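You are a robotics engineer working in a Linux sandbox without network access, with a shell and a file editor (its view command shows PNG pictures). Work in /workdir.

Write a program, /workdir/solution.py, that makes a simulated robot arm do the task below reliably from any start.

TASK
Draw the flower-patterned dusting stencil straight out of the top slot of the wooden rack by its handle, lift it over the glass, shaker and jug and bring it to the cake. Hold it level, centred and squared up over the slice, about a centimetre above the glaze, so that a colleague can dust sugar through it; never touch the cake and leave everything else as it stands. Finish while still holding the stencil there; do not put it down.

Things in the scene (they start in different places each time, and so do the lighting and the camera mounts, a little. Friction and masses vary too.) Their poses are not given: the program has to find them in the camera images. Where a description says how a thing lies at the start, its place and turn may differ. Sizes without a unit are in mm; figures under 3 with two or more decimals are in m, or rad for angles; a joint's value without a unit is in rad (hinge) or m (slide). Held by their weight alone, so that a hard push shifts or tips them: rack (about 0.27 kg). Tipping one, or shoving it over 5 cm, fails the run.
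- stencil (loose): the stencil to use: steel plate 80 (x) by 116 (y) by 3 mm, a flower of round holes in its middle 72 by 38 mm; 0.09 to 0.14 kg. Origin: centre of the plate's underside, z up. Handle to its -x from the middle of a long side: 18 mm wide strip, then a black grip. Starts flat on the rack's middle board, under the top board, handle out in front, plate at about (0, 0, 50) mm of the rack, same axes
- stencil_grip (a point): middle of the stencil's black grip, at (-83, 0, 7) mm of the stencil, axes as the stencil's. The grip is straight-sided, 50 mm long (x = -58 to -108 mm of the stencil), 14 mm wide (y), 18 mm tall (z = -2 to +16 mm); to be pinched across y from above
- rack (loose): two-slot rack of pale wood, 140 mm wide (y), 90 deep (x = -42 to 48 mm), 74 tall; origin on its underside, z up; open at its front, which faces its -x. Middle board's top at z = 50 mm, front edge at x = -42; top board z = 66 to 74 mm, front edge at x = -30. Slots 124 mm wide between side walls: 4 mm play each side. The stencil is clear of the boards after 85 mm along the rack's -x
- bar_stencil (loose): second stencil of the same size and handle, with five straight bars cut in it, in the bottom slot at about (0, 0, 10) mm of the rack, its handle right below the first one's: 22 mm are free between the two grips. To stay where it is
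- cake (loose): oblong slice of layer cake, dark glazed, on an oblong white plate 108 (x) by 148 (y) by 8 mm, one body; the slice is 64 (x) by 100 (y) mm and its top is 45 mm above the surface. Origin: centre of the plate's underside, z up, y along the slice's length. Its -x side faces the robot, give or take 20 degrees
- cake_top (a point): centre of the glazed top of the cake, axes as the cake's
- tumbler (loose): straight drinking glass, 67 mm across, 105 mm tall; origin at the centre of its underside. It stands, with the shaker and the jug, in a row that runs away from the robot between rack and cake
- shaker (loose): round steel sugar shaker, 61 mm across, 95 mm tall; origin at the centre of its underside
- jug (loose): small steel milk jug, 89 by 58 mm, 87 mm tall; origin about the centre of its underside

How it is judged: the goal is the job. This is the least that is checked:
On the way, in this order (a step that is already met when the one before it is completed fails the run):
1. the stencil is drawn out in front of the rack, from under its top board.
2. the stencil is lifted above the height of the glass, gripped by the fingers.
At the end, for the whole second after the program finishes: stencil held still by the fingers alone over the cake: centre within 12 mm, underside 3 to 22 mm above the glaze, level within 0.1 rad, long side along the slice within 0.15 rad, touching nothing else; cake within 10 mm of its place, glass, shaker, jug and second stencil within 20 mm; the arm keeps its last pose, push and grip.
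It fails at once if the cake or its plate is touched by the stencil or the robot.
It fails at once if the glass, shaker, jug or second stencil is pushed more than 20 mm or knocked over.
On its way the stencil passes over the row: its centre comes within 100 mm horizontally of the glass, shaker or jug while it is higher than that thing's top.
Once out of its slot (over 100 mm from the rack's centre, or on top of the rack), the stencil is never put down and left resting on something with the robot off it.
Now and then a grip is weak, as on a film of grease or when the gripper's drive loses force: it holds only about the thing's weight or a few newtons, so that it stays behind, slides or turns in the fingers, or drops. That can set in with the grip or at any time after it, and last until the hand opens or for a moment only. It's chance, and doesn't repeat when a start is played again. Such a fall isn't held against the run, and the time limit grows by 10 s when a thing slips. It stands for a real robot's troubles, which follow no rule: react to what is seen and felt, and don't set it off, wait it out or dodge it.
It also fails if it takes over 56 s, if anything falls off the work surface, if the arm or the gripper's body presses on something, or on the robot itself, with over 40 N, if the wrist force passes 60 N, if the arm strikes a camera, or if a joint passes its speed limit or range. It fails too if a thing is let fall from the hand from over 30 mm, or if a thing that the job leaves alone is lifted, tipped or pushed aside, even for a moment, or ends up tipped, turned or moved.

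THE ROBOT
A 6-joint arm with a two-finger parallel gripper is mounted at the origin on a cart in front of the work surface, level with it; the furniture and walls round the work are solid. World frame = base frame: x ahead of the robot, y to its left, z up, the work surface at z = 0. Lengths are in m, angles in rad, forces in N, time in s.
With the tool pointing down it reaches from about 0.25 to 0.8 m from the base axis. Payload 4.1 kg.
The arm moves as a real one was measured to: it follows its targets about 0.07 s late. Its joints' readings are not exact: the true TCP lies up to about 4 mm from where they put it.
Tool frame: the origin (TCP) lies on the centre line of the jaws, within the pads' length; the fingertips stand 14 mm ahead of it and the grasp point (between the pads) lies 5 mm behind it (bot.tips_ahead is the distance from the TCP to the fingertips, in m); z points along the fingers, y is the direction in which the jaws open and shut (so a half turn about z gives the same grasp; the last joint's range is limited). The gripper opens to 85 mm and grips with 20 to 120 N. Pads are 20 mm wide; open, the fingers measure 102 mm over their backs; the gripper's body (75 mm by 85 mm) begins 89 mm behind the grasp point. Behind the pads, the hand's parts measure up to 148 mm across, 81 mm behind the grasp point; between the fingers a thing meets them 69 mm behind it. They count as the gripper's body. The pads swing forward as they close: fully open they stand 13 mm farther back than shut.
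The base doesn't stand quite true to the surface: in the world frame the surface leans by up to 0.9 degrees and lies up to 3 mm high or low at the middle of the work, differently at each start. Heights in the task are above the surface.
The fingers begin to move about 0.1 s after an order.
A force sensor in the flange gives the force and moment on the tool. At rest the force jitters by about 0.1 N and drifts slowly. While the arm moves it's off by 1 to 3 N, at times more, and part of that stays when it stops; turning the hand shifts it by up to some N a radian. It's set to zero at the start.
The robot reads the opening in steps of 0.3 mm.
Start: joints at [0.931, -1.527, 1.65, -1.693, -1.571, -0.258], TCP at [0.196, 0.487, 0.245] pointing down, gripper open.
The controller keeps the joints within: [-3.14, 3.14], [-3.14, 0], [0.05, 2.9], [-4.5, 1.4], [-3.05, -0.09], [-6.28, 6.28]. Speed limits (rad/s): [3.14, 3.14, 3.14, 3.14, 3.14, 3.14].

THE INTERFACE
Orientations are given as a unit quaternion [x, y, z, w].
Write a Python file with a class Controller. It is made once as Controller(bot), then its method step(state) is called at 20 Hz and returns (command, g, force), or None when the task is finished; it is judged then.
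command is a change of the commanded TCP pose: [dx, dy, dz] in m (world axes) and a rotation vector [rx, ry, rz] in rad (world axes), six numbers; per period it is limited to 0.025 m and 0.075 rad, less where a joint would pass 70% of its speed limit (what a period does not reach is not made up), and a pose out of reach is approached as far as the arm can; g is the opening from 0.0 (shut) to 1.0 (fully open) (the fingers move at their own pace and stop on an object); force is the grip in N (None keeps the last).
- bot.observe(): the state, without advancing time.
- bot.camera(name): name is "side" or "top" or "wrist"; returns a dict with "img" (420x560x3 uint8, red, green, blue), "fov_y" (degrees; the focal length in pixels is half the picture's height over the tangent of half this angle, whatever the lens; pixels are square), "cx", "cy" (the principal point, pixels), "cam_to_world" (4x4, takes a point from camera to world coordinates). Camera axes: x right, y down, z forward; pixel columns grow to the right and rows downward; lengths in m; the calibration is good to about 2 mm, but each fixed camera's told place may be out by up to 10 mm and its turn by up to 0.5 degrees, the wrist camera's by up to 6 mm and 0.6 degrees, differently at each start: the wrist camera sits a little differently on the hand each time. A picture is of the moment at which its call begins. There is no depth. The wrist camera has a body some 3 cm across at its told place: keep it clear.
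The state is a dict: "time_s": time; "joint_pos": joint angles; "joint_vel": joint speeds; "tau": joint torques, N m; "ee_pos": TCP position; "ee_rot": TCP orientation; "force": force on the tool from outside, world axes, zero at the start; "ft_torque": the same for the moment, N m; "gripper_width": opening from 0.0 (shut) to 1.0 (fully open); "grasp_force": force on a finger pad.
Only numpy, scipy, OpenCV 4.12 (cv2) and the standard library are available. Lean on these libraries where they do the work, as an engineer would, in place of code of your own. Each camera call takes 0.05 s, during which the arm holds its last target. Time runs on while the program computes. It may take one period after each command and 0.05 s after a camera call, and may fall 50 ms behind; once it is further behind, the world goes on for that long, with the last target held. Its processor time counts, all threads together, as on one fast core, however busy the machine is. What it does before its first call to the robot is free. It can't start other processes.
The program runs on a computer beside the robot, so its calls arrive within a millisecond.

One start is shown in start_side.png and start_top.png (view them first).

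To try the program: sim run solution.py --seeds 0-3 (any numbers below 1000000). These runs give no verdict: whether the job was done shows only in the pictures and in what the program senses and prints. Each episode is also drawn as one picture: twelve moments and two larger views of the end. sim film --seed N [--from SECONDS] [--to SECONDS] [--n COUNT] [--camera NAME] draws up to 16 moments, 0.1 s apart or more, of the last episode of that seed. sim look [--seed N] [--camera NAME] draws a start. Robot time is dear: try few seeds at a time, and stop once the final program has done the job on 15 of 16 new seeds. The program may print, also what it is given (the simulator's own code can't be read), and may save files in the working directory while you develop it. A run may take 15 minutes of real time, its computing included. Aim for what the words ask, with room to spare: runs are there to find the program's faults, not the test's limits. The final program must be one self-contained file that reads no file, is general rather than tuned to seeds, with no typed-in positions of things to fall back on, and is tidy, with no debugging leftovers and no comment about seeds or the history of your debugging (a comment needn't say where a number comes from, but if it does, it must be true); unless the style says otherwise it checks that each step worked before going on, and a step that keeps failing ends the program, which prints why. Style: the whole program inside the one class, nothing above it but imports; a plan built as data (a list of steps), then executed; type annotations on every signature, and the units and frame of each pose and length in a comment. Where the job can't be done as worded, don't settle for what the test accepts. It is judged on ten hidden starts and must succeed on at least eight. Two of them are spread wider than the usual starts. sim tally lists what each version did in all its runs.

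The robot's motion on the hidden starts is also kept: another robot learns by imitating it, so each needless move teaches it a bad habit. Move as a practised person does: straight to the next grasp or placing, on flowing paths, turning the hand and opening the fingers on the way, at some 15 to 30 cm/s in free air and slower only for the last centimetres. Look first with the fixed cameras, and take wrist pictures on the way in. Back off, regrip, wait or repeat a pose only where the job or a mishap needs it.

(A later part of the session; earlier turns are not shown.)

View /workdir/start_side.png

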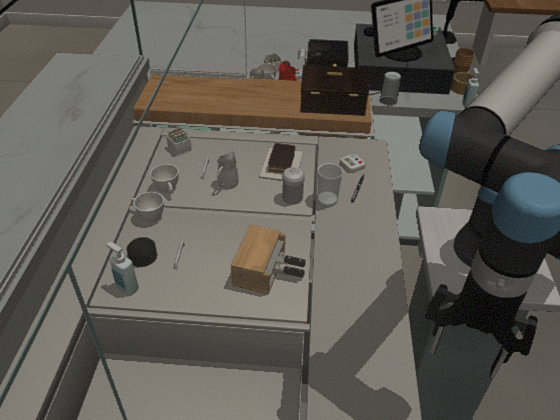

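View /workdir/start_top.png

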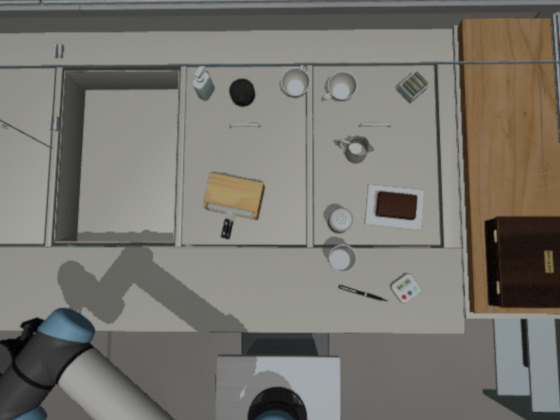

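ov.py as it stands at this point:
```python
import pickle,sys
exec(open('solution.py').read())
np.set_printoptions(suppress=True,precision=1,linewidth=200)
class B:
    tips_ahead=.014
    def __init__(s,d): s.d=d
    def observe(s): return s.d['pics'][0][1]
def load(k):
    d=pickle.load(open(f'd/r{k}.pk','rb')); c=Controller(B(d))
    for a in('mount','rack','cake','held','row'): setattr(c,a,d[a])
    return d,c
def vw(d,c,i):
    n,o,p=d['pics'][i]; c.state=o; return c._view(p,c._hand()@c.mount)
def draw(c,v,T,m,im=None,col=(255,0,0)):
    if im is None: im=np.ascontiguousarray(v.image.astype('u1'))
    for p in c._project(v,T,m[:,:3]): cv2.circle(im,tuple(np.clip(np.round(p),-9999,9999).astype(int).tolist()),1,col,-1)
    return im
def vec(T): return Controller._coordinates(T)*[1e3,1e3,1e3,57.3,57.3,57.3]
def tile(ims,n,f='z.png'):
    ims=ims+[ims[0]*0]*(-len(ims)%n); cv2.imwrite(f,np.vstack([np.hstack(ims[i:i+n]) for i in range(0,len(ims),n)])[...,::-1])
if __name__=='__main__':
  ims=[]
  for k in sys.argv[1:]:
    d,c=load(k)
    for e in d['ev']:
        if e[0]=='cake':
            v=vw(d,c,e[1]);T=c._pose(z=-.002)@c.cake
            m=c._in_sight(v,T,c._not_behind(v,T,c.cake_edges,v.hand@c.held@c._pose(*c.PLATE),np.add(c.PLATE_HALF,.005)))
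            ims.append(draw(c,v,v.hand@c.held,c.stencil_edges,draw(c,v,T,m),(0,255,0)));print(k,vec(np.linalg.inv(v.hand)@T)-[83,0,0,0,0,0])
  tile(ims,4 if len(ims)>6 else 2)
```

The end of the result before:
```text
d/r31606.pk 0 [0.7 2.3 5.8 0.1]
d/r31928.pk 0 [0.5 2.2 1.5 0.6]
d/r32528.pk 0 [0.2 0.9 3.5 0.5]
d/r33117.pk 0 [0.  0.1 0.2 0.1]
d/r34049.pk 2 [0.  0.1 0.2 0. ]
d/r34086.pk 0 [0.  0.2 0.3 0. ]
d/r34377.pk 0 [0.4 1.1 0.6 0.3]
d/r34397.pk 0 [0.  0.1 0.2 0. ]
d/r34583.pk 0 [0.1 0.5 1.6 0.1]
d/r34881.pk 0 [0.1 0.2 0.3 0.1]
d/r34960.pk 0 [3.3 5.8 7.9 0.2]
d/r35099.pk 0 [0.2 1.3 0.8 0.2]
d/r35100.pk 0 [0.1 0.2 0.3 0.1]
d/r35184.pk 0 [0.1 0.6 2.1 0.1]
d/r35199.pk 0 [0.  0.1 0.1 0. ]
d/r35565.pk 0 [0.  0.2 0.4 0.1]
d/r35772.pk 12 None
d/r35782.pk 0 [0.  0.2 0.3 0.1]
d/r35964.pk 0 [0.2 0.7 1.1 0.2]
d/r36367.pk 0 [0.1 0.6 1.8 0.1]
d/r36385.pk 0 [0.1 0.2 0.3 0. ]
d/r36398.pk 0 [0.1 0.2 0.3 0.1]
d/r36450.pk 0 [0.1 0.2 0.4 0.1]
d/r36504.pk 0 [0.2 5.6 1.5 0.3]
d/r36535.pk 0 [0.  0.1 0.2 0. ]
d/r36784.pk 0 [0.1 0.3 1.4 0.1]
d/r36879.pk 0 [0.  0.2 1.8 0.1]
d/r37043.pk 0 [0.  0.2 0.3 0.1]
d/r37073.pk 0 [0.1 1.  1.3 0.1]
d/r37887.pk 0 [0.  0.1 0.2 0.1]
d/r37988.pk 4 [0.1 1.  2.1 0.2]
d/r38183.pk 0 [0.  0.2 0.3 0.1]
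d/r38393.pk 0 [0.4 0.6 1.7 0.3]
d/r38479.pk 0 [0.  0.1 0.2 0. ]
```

```bash
cd /workdir && ls -lt --time-style=+%H:%M d/r*.pk | awk '{print $6,$7}' | tr '\n' ' '; cat > t10.py <<'EOF'
from ov import *
rng=np.random.default_rng(0);ims=[]
for k in (31606,34960,36504,35772,32528,37988):
    d,c=load(k)
    ev=[e for e in d['ev'] if e[0]=='cake']; e=ev[-1]; c.held=e[3]; v=vw(d,c,e[1]); print(k,len(ev),vec(np.linalg.inv(v.hand@c.held@c._pose(*c.PLATE))@d['cake'])[:3])
    rf=c._refine
    def ref(*a,**k):
        c.last=rf(*a,**k); return c.last
    c._refine=ref
    for j in range(6):
        c.cake=e[2]@(c._pose(*rng.uniform(-.007,.007,2),rng.uniform(-.002,.002),rng.uniform(-.03,.03)) if j else np.eye(4))
        c._locate_cake(v); print('   ',vec(np.linalg.inv(d['cake'])@c.last.pose)[:4],c.last.points,round(c.last.share,2))
        if j==0: ims.append(draw(c,v,c.last.pose,c.dish_edges,draw(c,v,c.last.pose,c._in_sight(v,c.last.pose,c.slice_edges)),(0,255,0)))
tile(ims,3)
EOF
python t10.py
```

View /workdir/z.png

```text
08:25 d/r34741.pk 08:25 d/r37887.pk 08:23 d/r35100.pk 08:23 d/r34397.pk 08:22 d/r35565.pk 08:22 d/r37043.pk 08:20 d/r38479.pk 08:19 d/r36535.pk 08:19 d/r35964.pk 08:10 d/r35782.pk 08:10 d/r33117.pk 08:10 d/r36385.pk 08:10 d/r35199.pk 08:10 d/r34049.pk 08:10 d/r36398.pk 08:10 d/r34086.pk 08:09 d/r36450.pk 08:08 d/r38183.pk 08:08 d/r34881.pk 08:04 d/r36504.pk 08:04 d/r38393.pk 08:04 d/r35184.pk 08:04 d/r36879.pk 08:04 d/r36784.pk 08:04 d/r31606.pk 08:04 d/r31928.pk 08:04 d/r32528.pk 08:04 d/r34583.pk 08:04 d/r35099.pk 08:04 d/r36367.pk 08:04 d/r34377.pk 08:03 d/r37988.pk 07:57 d/r33439.pk 07:57 d/r35772.pk 07:57 d/r34960.pk 07:57 d/r37073.pk 31606 1 [   9.9 -156.4 -176.5]
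    [-0.6 -2.1 -5.6  0. ] 52 0.79
    [-0.5 -2.3 -5.8 -0.1] 53 0.79
    [-0.6 -2.  -5.4  0. ] 52 0.79
    [-0.6 -2.  -5.3 -0. ] 50 0.78
    [-0.7 -1.9 -5.3  0. ] 56 0.8
    [-0.6 -2.1 -5.6 -0. ] 53 0.79
34960 2 [  38.8 -155.4 -188.9]
    [-3.3  5.8  7.8  0.1] 46 1.0
    [-3.3  5.8  7.8  0.1] 48 1.0
    [-3.3  5.8  7.8  0.1] 48 1.0
    [-3.3  5.8  7.9  0.1] 47 1.0
    [-3.3  5.8  7.9  0.1] 45 1.0
    [-3.3  5.9  8.   0.1] 45 1.0
36504 1 [   7.4  149.  -180.5]
    [-0.2 -0.3 -1.4 -0.1] 62 0.98
    [-0.2 -0.4 -1.3 -0.1] 61 0.98
    [-0.2 -0.4 -1.3 -0.2] 65 0.98
    [-0.2 -0.4 -1.2 -0.1] 65 0.98
    [-0.2 -0.4 -1.3 -0.1] 59 0.98
    [-0.2 -0.3 -1.4 -0.1] 62 0.97
35772 2 [  35.4  152.1 -187.8]
    [-0.7 -2.3  1.6 -0.1] 36 0.88
    [-0.7 -2.2  1.5 -0.1] 34 0.87
    [-0.6 -2.1  1.4 -0. ] 36 0.88
    [-0.8 -2.9  2.5 -0. ] 34 0.87
    [-0.8 -2.6  2.1 -0.3] 38 0.86
    [-0.8 -2.8  2.4 -0.1] 40 0.8
32528 1 [  -3.8 -149.  -180.2]
    [-0.2 -0.6 -3.1  0.3] 59 0.86
    [-0.2 -0.8 -3.4  0.4] 57 0.84
    [-0.3 -0.4 -2.7  0.5] 56 0.85
    [-0.2 -0.5 -2.8  0.4] 56 0.82
    [-0.2 -0.3 -2.4  0.5] 55 0.82
    [-0.2 -0.4 -2.6  0.4] 54 0.81
37988 1 [  18.9 -147.7 -181.3]
    [ 0.   0.8 -0.9  0.2] 40 1.0
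    [ 0.1  1.2 -0.3  0.2] 41 1.0
    [ 0.   0.7 -1.1  0.2] 40 1.0
    [ 0.1  1.  -0.6  0.1] 38 1.0
    [ 0.1  0.8 -0.9  0.1] 42 1.0
    [ 0.1  1.1 -0.4  0.1] 41 1.0
```

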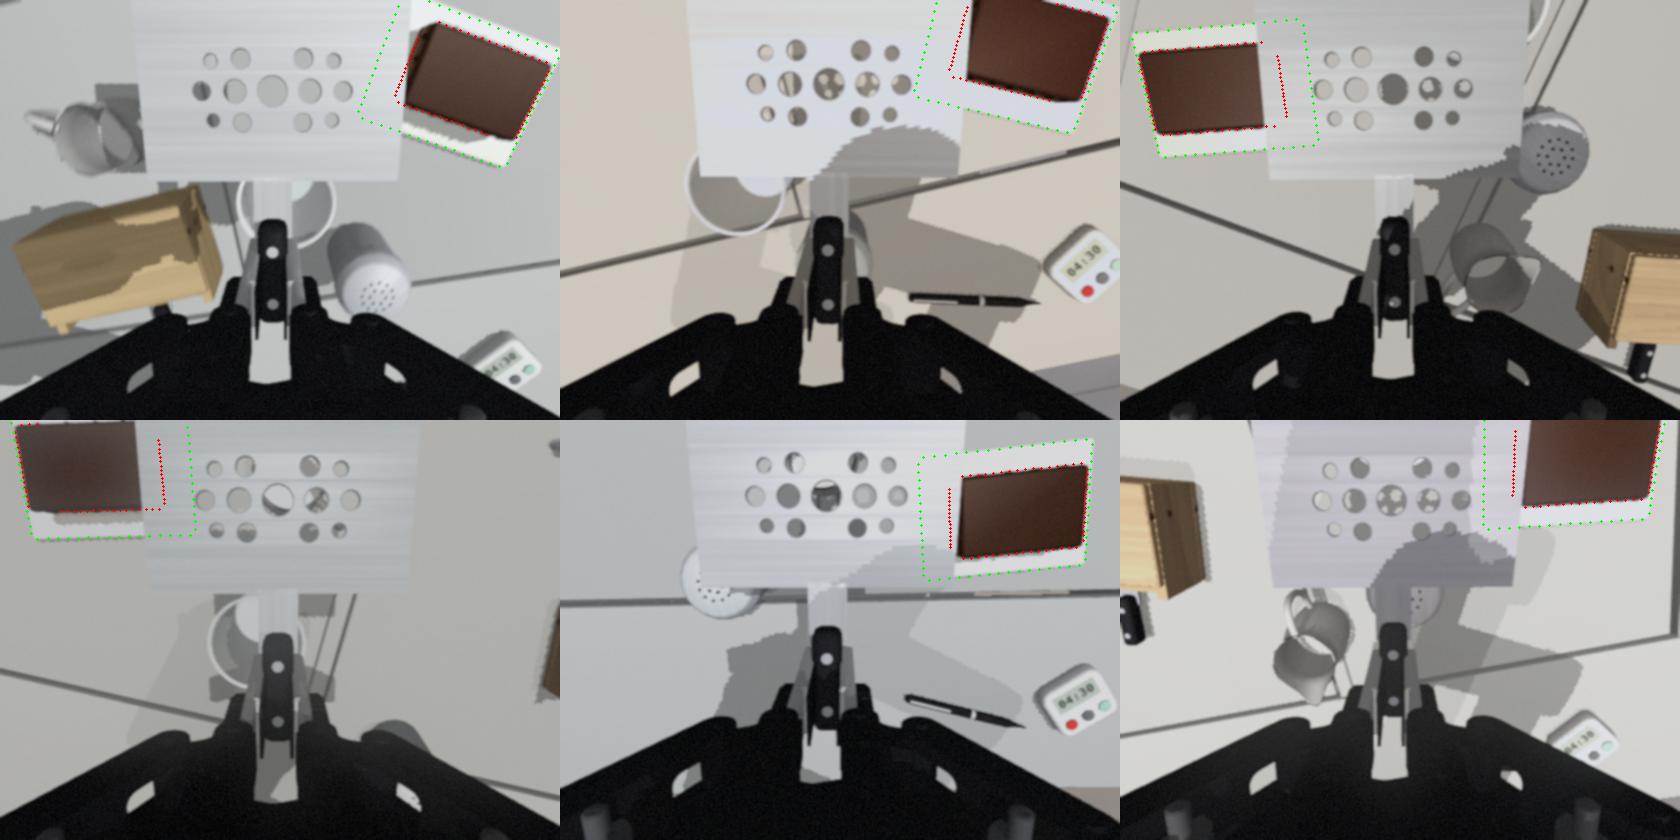

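```bash
cd /workdir && awk 'length>110' solution.py; python - <<'EOF'
import ast,re
src=open('/workdir/solution.py').read();t=ast.parse(src)
print([type(n).__name__ for n in t.body])
for n in ast.walk(t):
    if isinstance(n,ast.FunctionDef):
        a=n.args; 
        if n.returns is None or any(x.annotation is None for x in a.args+([a.vararg] if a.vararg else []) if x.arg!='self'): print('unannotated',n.name)
        if len(re.findall(r'\b'+n.name+r'\b',src))<2: print('unused',n.name)
for c in set(re.findall(r'^    ([A-Z_]+) =',src,re.M)):
    if src.count('self.'+c)==0: print('unused',c)
EOF
sim run solution.py --seeds 207 | grep -v drawn; sim run solution.py --seeds 300-315 > final.txt; grep -v "peaks\|printed:\|drawn" final.txt; sim tally | tail -1
python - <<'EOF'
import cv2,re,numpy as np
fs=re.findall(r'picture: (\S+)',open('/workdir/final.txt').read())
ims=[cv2.resize(cv2.imread(f)[675:],(800,300),interpolation=cv2.INTER_AREA) for f in fs]
for k in (0,1): cv2.imwrite(f'/workdir/end{k}.png',np.vstack([np.hstack(ims[i:i+2]) for i in range(8*k,8*k+8,2)]))
EOF
```

View /workdir/end0.png

View /workdir/end1.png

```text
['Import', 'ImportFrom', 'ImportFrom', 'Import', 'Import', 'ImportFrom', 'ImportFrom', 'ImportFrom', 'ClassDef']
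unused __init__
seed 207: ran (11.13 s, 0.13 s of it while the program computed)
  peaks (forces smoothed over 0.04 s; joint_speed as a share of its limit): {'wrist_N': 3.23, 'joint_speed': 0.23}
  printed:
    Holding the stencil over the cake.
1 run
seed 300: ran (12.08 s, 0.13 s of it while the program computed)
    Holding the stencil over the cake.
seed 301: ran (12.43 s, 0.18 s of it while the program computed)
    Holding the stencil over the cake.
seed 302: ran (13.43 s, 0.18 s of it while the program computed)
    Holding the stencil over the cake.
seed 303: ran (13.48 s, 0.13 s of it while the program computed)
    Holding the stencil over the cake.
seed 304: ran (11.67 s, 0.12 s of it while the program computed)
    Holding the stencil over the cake.
seed 305: ran (12.73 s, 0.13 s of it while the program computed)
    Holding the stencil over the cake.
seed 306: ran (15.08 s, 0.13 s of it while the program computed)
    A thing stands close to the way out: curving round it.
    Step 'draw': the grip has lost its force; next: assess.
    Step 'assess': the stencil still lies over its board; next: slide back.
    A thing stands close to the way out: curving round it.
    Holding the stencil over the cake.
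seed 307: ran (10.98 s, 0.13 s of it while the program computed)
    Holding the stencil over the cake.
seed 308: ran (14.37 s, 0.12 s of it while the program computed)
    A thing stands where the handle belongs: holding the stencil from the other side.
    Holding the stencil over the cake.
seed 309: ran (11.48 s, 0.13 s of it while the program computed)
    Holding the stencil over the cake.
seed 310: ran (12.57 s, 0.12 s of it while the program computed)
    Step 'draw': the grip has lost its force; next: assess.
    Step 'assess': the stencil still lies over its board; next: slide back.
    Holding the stencil over the cake.
seed 311: ran (12.12 s, 0.12 s of it while the program computed)
    Holding the stencil over the cake.
seed 312: ran (15.68 s, 0.13 s of it while the program computed)
    Step 'hold': the stencil has slipped in the fingers; next: assess.
    Holding the stencil over the cake.
seed 313: ran (11.13 s, 0.13 s of it while the program computed)
    Holding the stencil over the cake.
seed 314: ran (12.47 s, 0.12 s of it while the program computed)
    Holding the stencil over the cake.
seed 315: ran (14.42 s, 0.17 s of it while the program computed)
    A thing stands close to the way out: curving round it.
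    Step 'draw': the hand does not feel the stencil's weight; next: assess.
    Step 'assess': the stencil still lies over its board; next: slide back.
    A thing stands close to the way out: curving round it.
    Holding the stencil over the cake.
16 run
version 20, solution.py as it stands: 17 runs, on seeds 207,300-315; peak wrist force 8 N, highest fall 0 mm, largest shift of a thing to be left alone 0 mm
```

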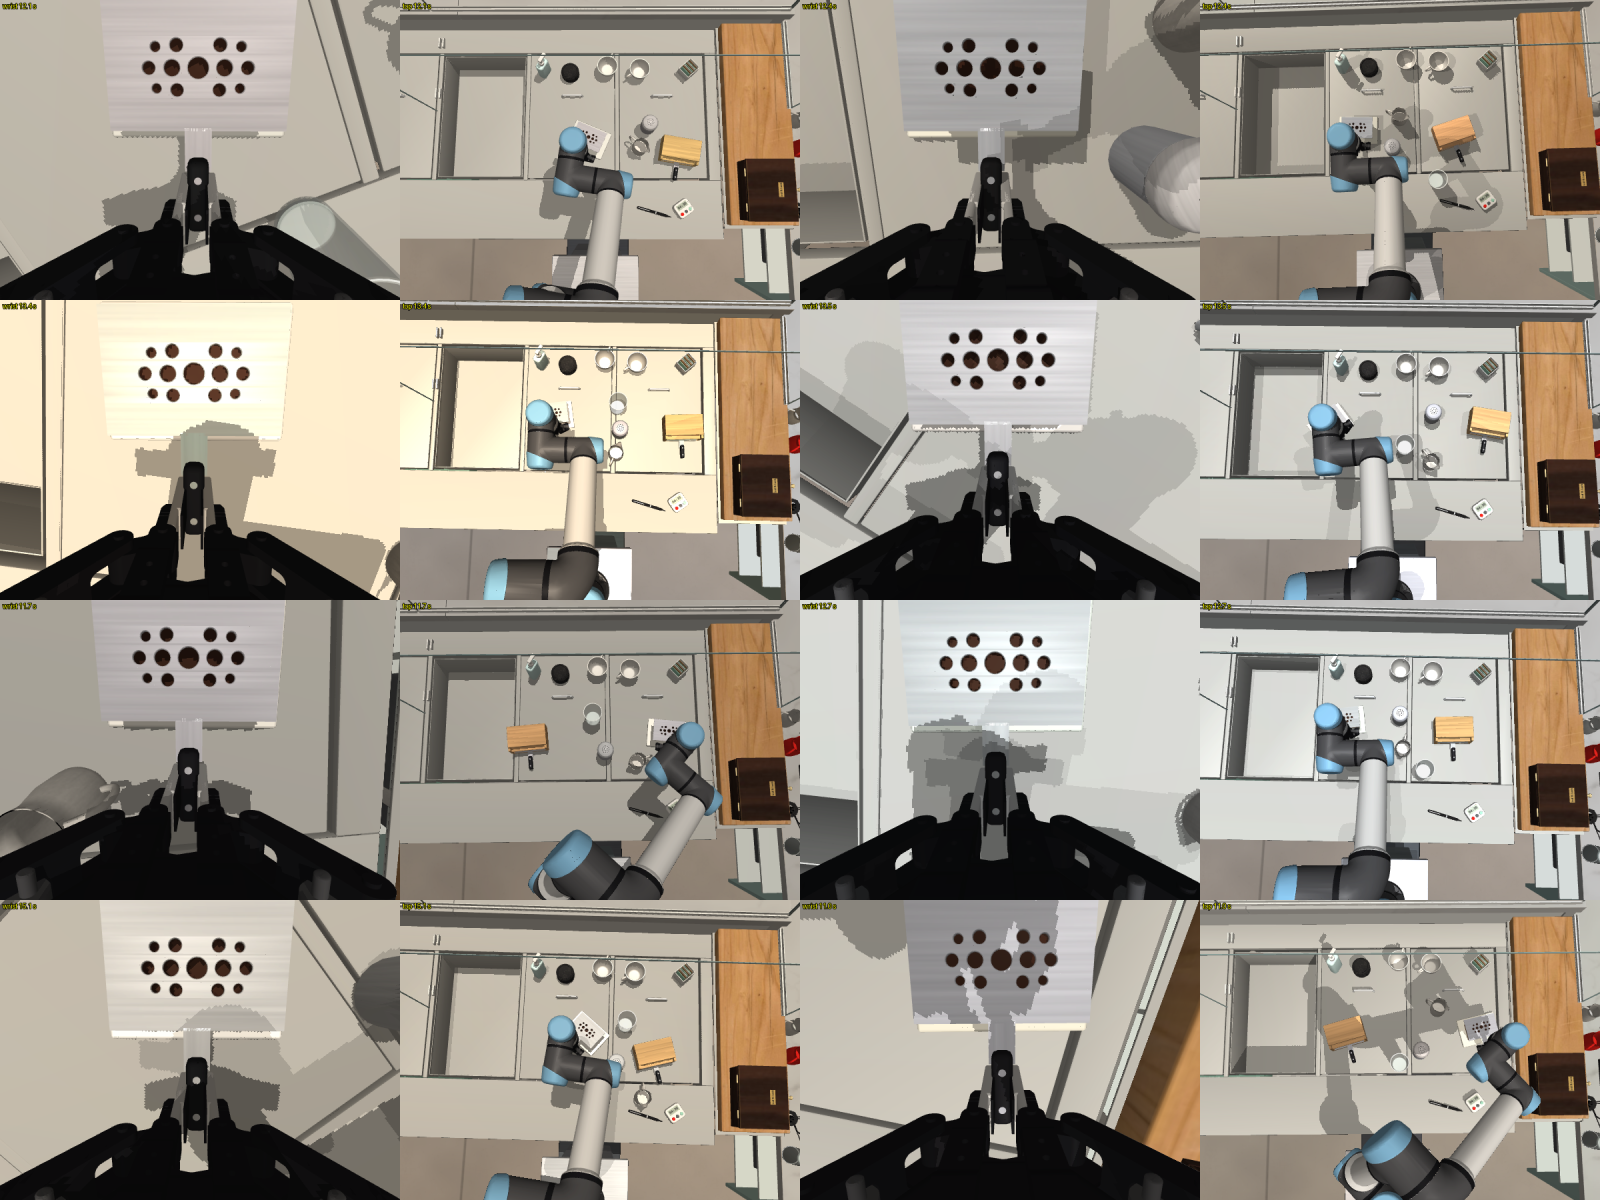

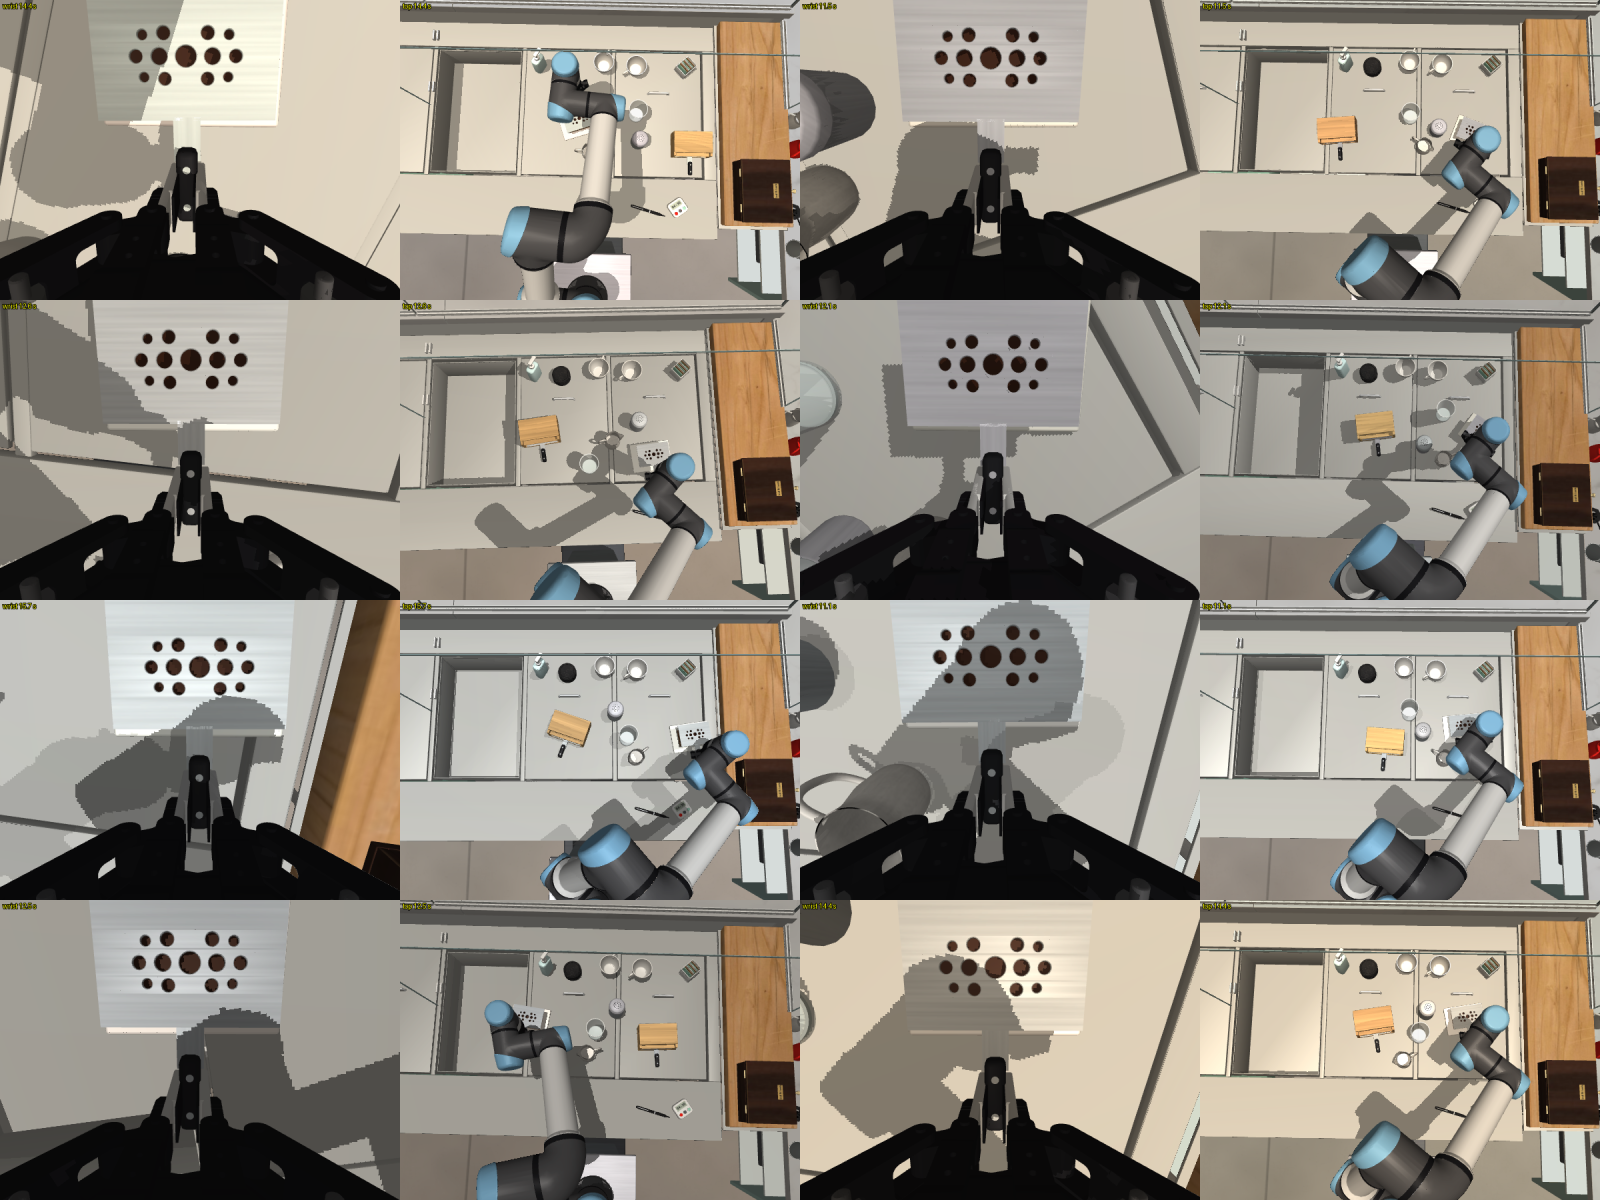

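```bash
cd /workdir && grep -A1 "^seed 3.*ran" final.txt | grep -o "seed 3..\|wrist_N': [0-9.]*" | paste - - | tr '\n' ';'; a=$(sim film --seed 312 --from 9.0 --to 12.75 --n 16 --camera wrist | awk '{print $2}'); cp $a fa.png; b=$(sim film --seed 315 --from 3.8 --to 6.8 --n 16 --camera wrist | awk '{print $2}'); cp $b fb.png
```

View /workdir/fa.png

View /workdir/fb.png

```text
seed 300	wrist_N': 3.55;seed 301	wrist_N': 3.6;seed 302	wrist_N': 3.79;seed 303	wrist_N': 2.72;seed 304	wrist_N': 3.15;seed 305	wrist_N': 3.1;seed 306	wrist_N': 3.79;seed 307	wrist_N': 3.62;seed 308	wrist_N': 2.83;seed 309	wrist_N': 2.89;seed 310	wrist_N': 3.65;seed 311	wrist_N': 3.11;seed 312	wrist_N': 3.66;seed 313	wrist_N': 3.31;seed 314	wrist_N': 3.4;seed 315	wrist_N': 8.2;
```

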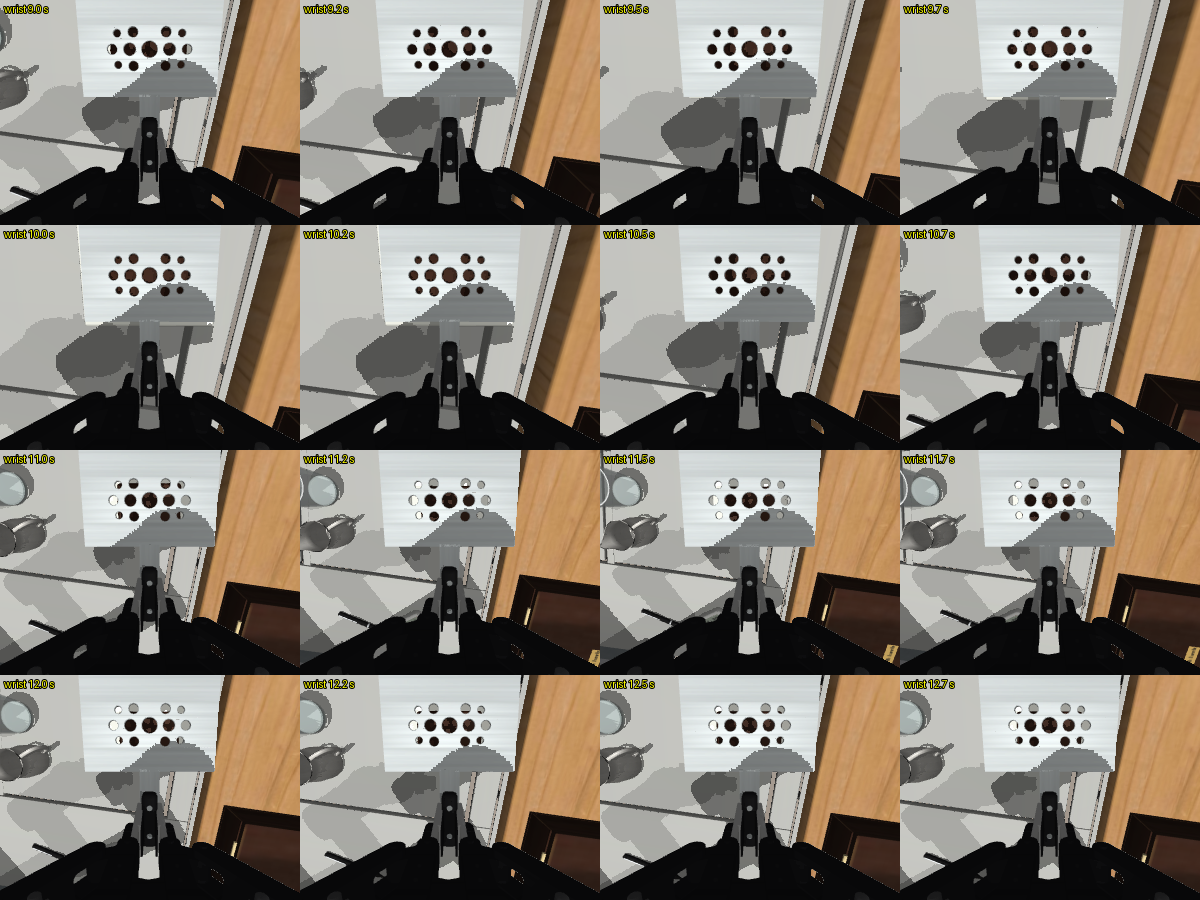

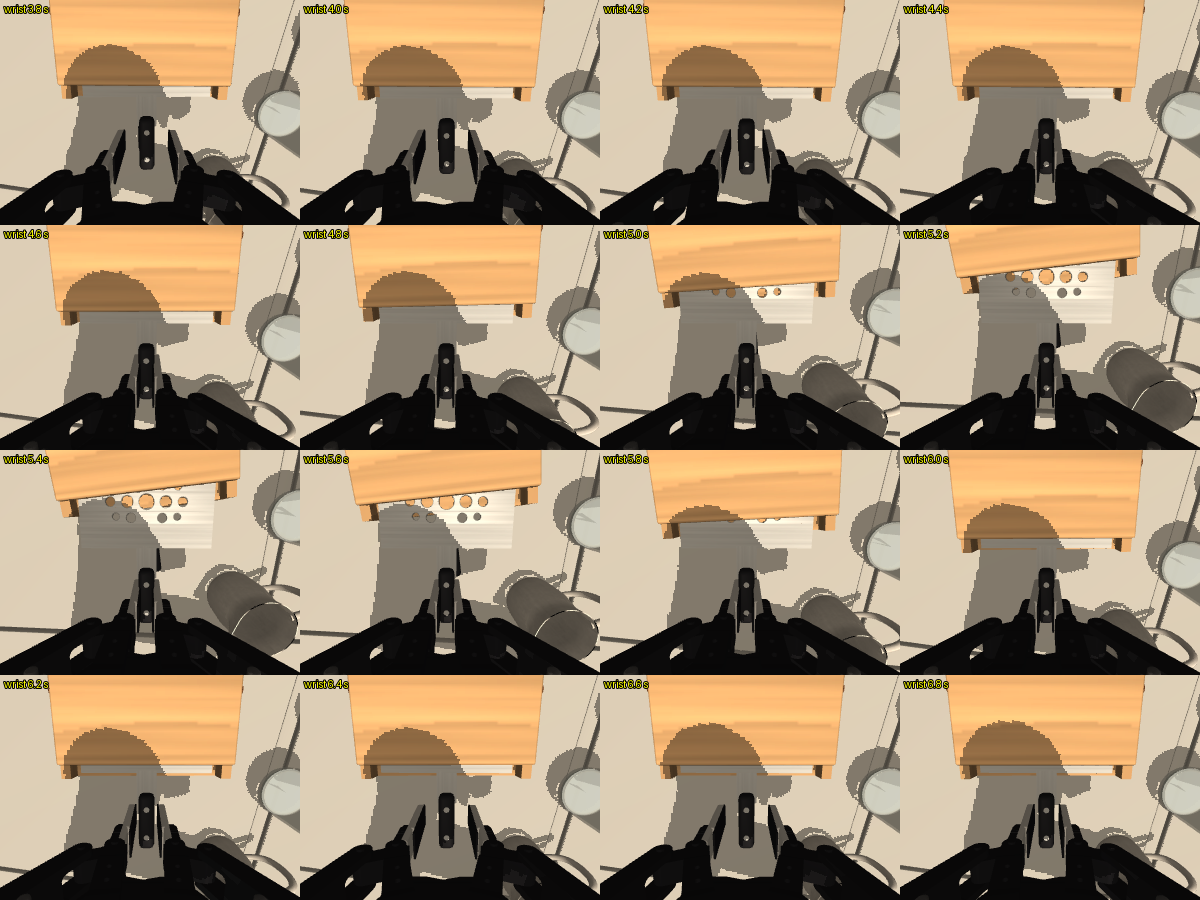

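```bash
cd /workdir && a=$(sim film --seed 312 --from 9.6 --to 10.3 --n 8 --camera side | awk '{print $2}'); cp $a fa.png; cat >> dev.py <<'EOF'
_L=Controller._drawn
def _d(s):
    r=_L(s)
    if s.moments and s.usual_moment is None and r>.01: print('drawn %.0f dM %.3f'%(r*1e3,np.mean(s.moments)-s.bare_moment),np.array(s.state['force']))
    return r
Controller._drawn=_d
EOF
sim run dev.py --seeds 312,315 | grep -v "drawn,"
```

```text
seed 312: ran (11.54 s, 0.14 s of it while the program computed)
  peaks (forces smoothed over 0.04 s; joint_speed as a share of its limit): {'wrist_N': 3.67, 'joint_speed': 0.24}
  printed:
    drawn 13 dM 0.077 [ 6.3 -0.4 -0.5]
    drawn 19 dM 0.092 [ 6.3  0.1 -0.4]
    drawn 25 dM 0.100 [ 6.2 -0.1  0. ]
    t=4.79 pic4 hold [-0.5  5.1 -1.5] 70 0.89 d [-0.3 -0.1  2.4] dM 9.000
    t=5.24 pic5 hold [-0.5  5.3 -0.8] 151 0.92 d [-0.   0.  -0.8] dM -0.006
    rack [623.9  90.1  -0.5 -19.3] row 3 bow [15.  0.  0.]
    t=7.94 pic6 hold [-0.4  5.8 -0.5] 113 0.68 d [0.1 0.  0.1] dM 0.002
    cake [ 601.4 -378.1    6.4    8.     0.    -0. ] d [ 1.4 -8.2  6.9 -2. ] 62 0.97
    t=10.24 pic7 hold [-0.5  5.5 -0.5] 152 0.92 d [-0.1  0.  -0.3] dM -0.003
    Holding the stencil over the cake.
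    file 35155
seed 315: ran (11.79 s, 0.14 s of it while the program computed)
  peaks (forces smoothed over 0.04 s; joint_speed as a share of its limit): {'wrist_N': 3.4, 'joint_speed': 0.2}
  printed:
    A thing stands close to the way out: curving round it.
    drawn 11 dM 0.063 [-4.1 -2.3 -0.9]
    drawn 15 dM 0.072 [-3.8 -2.3 -1.2]
    drawn 19 dM 0.076 [-3.  -2.3 -0.7]
    drawn 23 dM 0.074 [-4.4 -0.9 -0.9]
    drawn 26 dM 0.070 [-4.5 -2.  -0.9]
    t=5.09 pic4 hold [-0.1  6.7 -0.7] 65 0.79 d [ 0.2 -0.3  2.8] dM 9.000
    rack [638.9  72.9   1.5   9.2] row 3 bow [30. 30.  0.]
    t=8.24 pic5 hold [ 0.2  7.  -0.6] 102 0.61 d [0.2 0.  0.1] dM -0.006
    cake [ 663.8 -271.8    0.7    9.4    0.     0. ] d [ 4.9 -8.7 -0.9 -0.6] 62 0.97
    t=10.49 pic6 hold [ 0.2  7.1 -0.2] 141 0.85 d [-0.  -0.  -0.4] dM 0.005
    Holding the stencil over the cake.
    file 36504
2 run
```

```bash
cd /workdir && diff sol_v14.py solution.py | grep '^>' | head -150; grep -n -i "seed\|debug\|open(\"" solution.py; sim tally | tail -7
```

```text
> from scipy.interpolate import CubicSpline
> from scipy.spatial.distance import cdist
>         path: CubicSpline  # from progress (0 to 1) to the hand's world coordinates less the goal's
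>     FINGERS = ((-0.01, -0.028, 0.0), (-0.01, 0.028, 0.0))  # m, grip frame: the fingers' rear corners
>     RACK_FRONT = -0.042    # m, rack x of the side walls' front edges
>     SWERVE_PLAY = 0.0025   # m, how much of the slot's play at one side a swerve may use
>     SWERVE_RATE = 3.1      # rad for each m drawn, the most that the stencil can turn between the walls
>     ROW_RADIUS = 0.033     # m, of a thing in the row
>     ROW_ROOM = 0.020       # m, clearance wanted from such a thing
>     GUARD_HEIGHT = 0.150   # m above the surface, of the grip when the wrist is under that guard
>         self.swerve = 0.0                # of the lane along which the stencil is drawn
>         if not (self._locate_in_slot(view, 0.004) or self._locate_in_slot(view, 0.03)):
>             raise self.Setback("reach", "the stencil is not seen in its slot")
>             remedy = "reach" if self._at_home(self.stencil) else "fetch"
>             raise self.Setback(remedy, "the fingers did not close on the grip")
>         """Eases the stencil off its board and draws it out: straight, unless a thing is in the way."""
>         start, self.swerve = self._drawn(), self._choose_swerve()
>         self._move(self._hand_for(self._in_lane(start, self.SLOT_LIFT, self.swerve)), 0.05, 0.15, 0.15)
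>         if self.swerve:
>             print("A thing stands close to the way out: curving round it.")
>         self._slide(start, self.DRAW, self.SLOT_LIFT, 0.09 if self.swerve else 0.13, 0.375)
>         self._move(self._hand_for(self._in_lane(self.DRAW, self.SLOT_LIFT, self.swerve)), 0.1, 0.2, 0.2)
>         level = self._pose(x, y, yaw=yaw)
>         goal = self._at_height(level, self._headroom(level, self.CARRY_HEIGHT))
>         self._choose_side()
>         height = self._headroom(self._over_cake(0.0), self.CARRY_HEIGHT)
>         gap = height - self.CAKE_HEIGHT + self.PLATE[2]  # m above the glaze
>         self._move(goal, 0.25, 0.45, 0.65, [self._halfway(goal, self._choose_bow(goal))])
>         yield from self._open(self.READY_GAP)
>             drawn = self._drawn()
>             self._move(self._hand_for(self._in_lane(drawn, 0.002, self.swerve)), 0.05, 0.12, 0.12)
>             self._slide(drawn, 0.0, 0.002, 0.1, 0.3)
>         if not self._locate_in_slot(view, 0.03):
>             raise self.Setback("fetch", "the stencil is no longer in its slot")
>             hand = self._poses(self.aim)[0]
>             self._move(self._at_height(hand, self._headroom(hand, self.ROW_HEIGHT + 0.15)), 0.22, 0.25)
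>         leaning = flat @ self._pose(pitch=-lean)
>         self._move(leaning, 0.13, 0.4, 0.5, [self._halfway(leaning, bow)])
>         # m: along the hand's x, and above the surface; a search ends where it began
>         for ahead, height in ((0.0, 0.22), (0.08, 0.28), (-0.13, 0.28), (0.0, 0.28)):
>             place[0, 3] = np.clip(place[0, 3], self.AREA[0], self.FORWARD_LIMIT)
>     def _headroom(self, pose: np.ndarray, height: float) -> float:
>         """As much of a height (m) above the surface as the sneeze guard allows at a world pose."""
>         return height if pose[0, 3] < self.FORWARD_LIMIT + 0.01 else min(height, self.GUARD_HEIGHT)
> 
>     def _in_lane(self, drawn: float, raised: float, swerve: float) -> np.ndarray:
>         """Like _in_slot, on a lane that may curve round the front corner of a side wall.
> 
>         swerve is 0 for straight, and -1 or 1 for as far to the rack's -y or +y as the slot allows."""
>         turn = abs(swerve) * self.SWERVE_RATE * max(drawn, 0.0)  # rad
>         half = self.PLATE_HALF[1]
>         pivot = half + abs(swerve) * self.SWERVE_PLAY * np.clip(drawn / 0.02, 0, 1)  # m, rack y
>         aside = pivot - (half - (drawn + self.RACK_FRONT) * np.sin(turn)) / np.cos(turn)  # m, rack y
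>         side = np.sign(swerve)
>         plate = self._pose(-drawn, side * aside, self.SLOT_HEIGHT + raised, -side * turn)
>         return self.rack @ plate @ self._pose(*-self.PLATE)
> 
>     def _choose_swerve(self) -> float:
>         """The gentlest swerve that leaves the row its room, or failing that the roomiest."""
>         def room(swerve: float) -> float:
>             lane = (self._in_lane(drawn, 0.0, swerve) for drawn in np.linspace(0, self.DRAW, 9))
>             return min(self.ROW_ROOM, *map(self._room, lane))
> 
>         return max((0.0, 0.5, -0.5, 1.0, -1.0), key=room)
> 
>     def _choose_side(self) -> None:
>         """Turns the cake's frame about if only its far side has room for the handle and fingers."""
>         turned = self.cake @ self._pose(yaw=np.pi)
>         near, far = (self._room(cake @ self._pose(*-self.PLATE)) for cake in (self.cake, turned))
>         if near < 0.005 < far:
>             print("A thing stands where the handle belongs: holding the stencil from the other side.")
>             self.cake = turned
> 
>     def _room(self, grip: np.ndarray) -> float:
>         """The level clearance (m) of the row from the fingers and a stencil's grip frame (world)."""
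>         outline = self._transform(grip, np.vstack([self.lying_edges[:, :3], self.FINGERS]))
>         return cdist(outline[:, :2], self.row).min() - self.ROW_RADIUS
> 
>         hands = self._poses(np.linspace(*self._from_aim(goal), len(s)))
>         cost += 100 * np.maximum(farthest - max(self.FORWARD_LIMIT, goal[0, 3]), 0)
>               via: Sequence[np.ndarray] = ()) -> None:
>         """Starts a stroke to a hand pose at a speed in m/s, by way of evenly spaced poses; world frame."""
>         knots = self._from_aim(*via, hand)
>         path = CubicSpline(np.linspace(0, 1, len(knots)), knots - knots[-1])
>         rates = path(np.linspace(0.15, 0.85, 8), 1)
>         length, turn = np.linalg.norm(rates[:, :3], axis=1).max(), np.abs(rates[:, 3:]).sum(axis=1).max()
>         cruise = max(length / speed, turn / 1.0)  # turns at up to 1 rad/s
>         self.strokes.append(self.Stroke(self.clock, duration, rise, fall, path))
>         self.aim = knots[-1]
> 
>     def _slide(self, start: float, end: float, raised: float, speed: float, ramp: float) -> None:
>         """Starts the held stencil along its lane, from one distance drawn to another (m)."""
>         *via, goal = (self._hand_for(self._in_lane(drawn, raised, self.swerve))
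>                       for drawn in np.linspace(start, end, 8)[1:])
>         self._move(goal, speed, ramp, ramp, via)
> 
>     def _from_aim(self, *hands: np.ndarray) -> np.ndarray:
>         """World coordinates of the strokes' end and of some hand poses, turning the short way round."""
>         knots = np.array([self.aim, *map(self._coordinates, hands)])
>         knots[:, 3] = np.unwrap(knots[:, 3])
>         return knots
> 
>     def _halfway(self, hand: np.ndarray, bow: np.ndarray) -> np.ndarray:
>         """The pose halfway from the strokes' end to a hand pose, shifted by a bow (m); world frame."""
>         return self._pose(*bow) @ self._poses(self._from_aim(hand).mean(axis=0))[0]
>         for start, duration, rise, fall, path in self.strokes:
>             target += path(s)
>         self.strokes = [self.Stroke(self.clock, span, 0.0, span, CubicSpline([0, 1], [-delta, np.zeros(6)]))]
>                 self.strokes, self.aim = [], self._from_aim(self._pose(z=0.003) @ self._hand())[1]
>         row = [(x[at], y[at]) for at in self._peaks(roundness, 0.37, 0.07 / cell, 3)]
>         start = self._search(view, self.loaded_edges, poses, 3)
>         if fit.points < 25 or fit.share < 0.6:
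>     def _locate_in_slot(self, view: View, doubt: float) -> bool:
>         """Measures the stencil, if it lies on its board up to a distance (m) out of its place."""
>             return False
>         return True
>         # Rack frame: the middle board and the stencil on it tell the boards' front edges apart.
>         stored = self.slot_edges.copy()
>         stored[:, :3] += [0, 0, self.SLOT_HEIGHT] - self.PLATE
>         shelf = [self._line((-42, 15 * s, 50), (-42, 65 * s, 50), (-1, 0, 0), self.WOOD, 6) for s in (-1, 1)]
>         self.loaded_edges = np.vstack([self.rack_edges, stored, *shelf])
version 15, cap2.py: 28 runs, on seeds 12-23,100-115; peak wrist force 0 N, highest fall 0 mm, largest shift of a thing to be left alone 0 mm
version 16, dev.py: 7 runs, on seeds 21,44,105,207-208; peak wrist force 51 N, highest fall 0 mm, largest shift of a thing to be left alone 0 mm
version 17, solution.py: 4 runs, on seeds 7,17,45,112; peak wrist force 4 N, highest fall 0 mm, largest shift of a thing to be left alone 0 mm
version 18, inj.py: 4 runs, on seeds 0,2,5,7; peak wrist force 6 N, highest fall 48 mm, largest shift of a thing to be left alone 1 mm
version 19, solution.py: 16 runs, on seeds 200-215; peak wrist force 51 N, highest fall 0 mm, largest shift of a thing to be left alone 1 mm
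version 20, solution.py as it stands: 17 runs, on seeds 207,300-315; peak wrist force 8 N, highest fall 0 mm, largest shift of a thing to be left alone 0 mm
version 21, dev.py: 2 runs, on seeds 312,315; peak wrist force 4 N, highest fall 0 mm, largest shift of a thing to be left alone 0 mm
```

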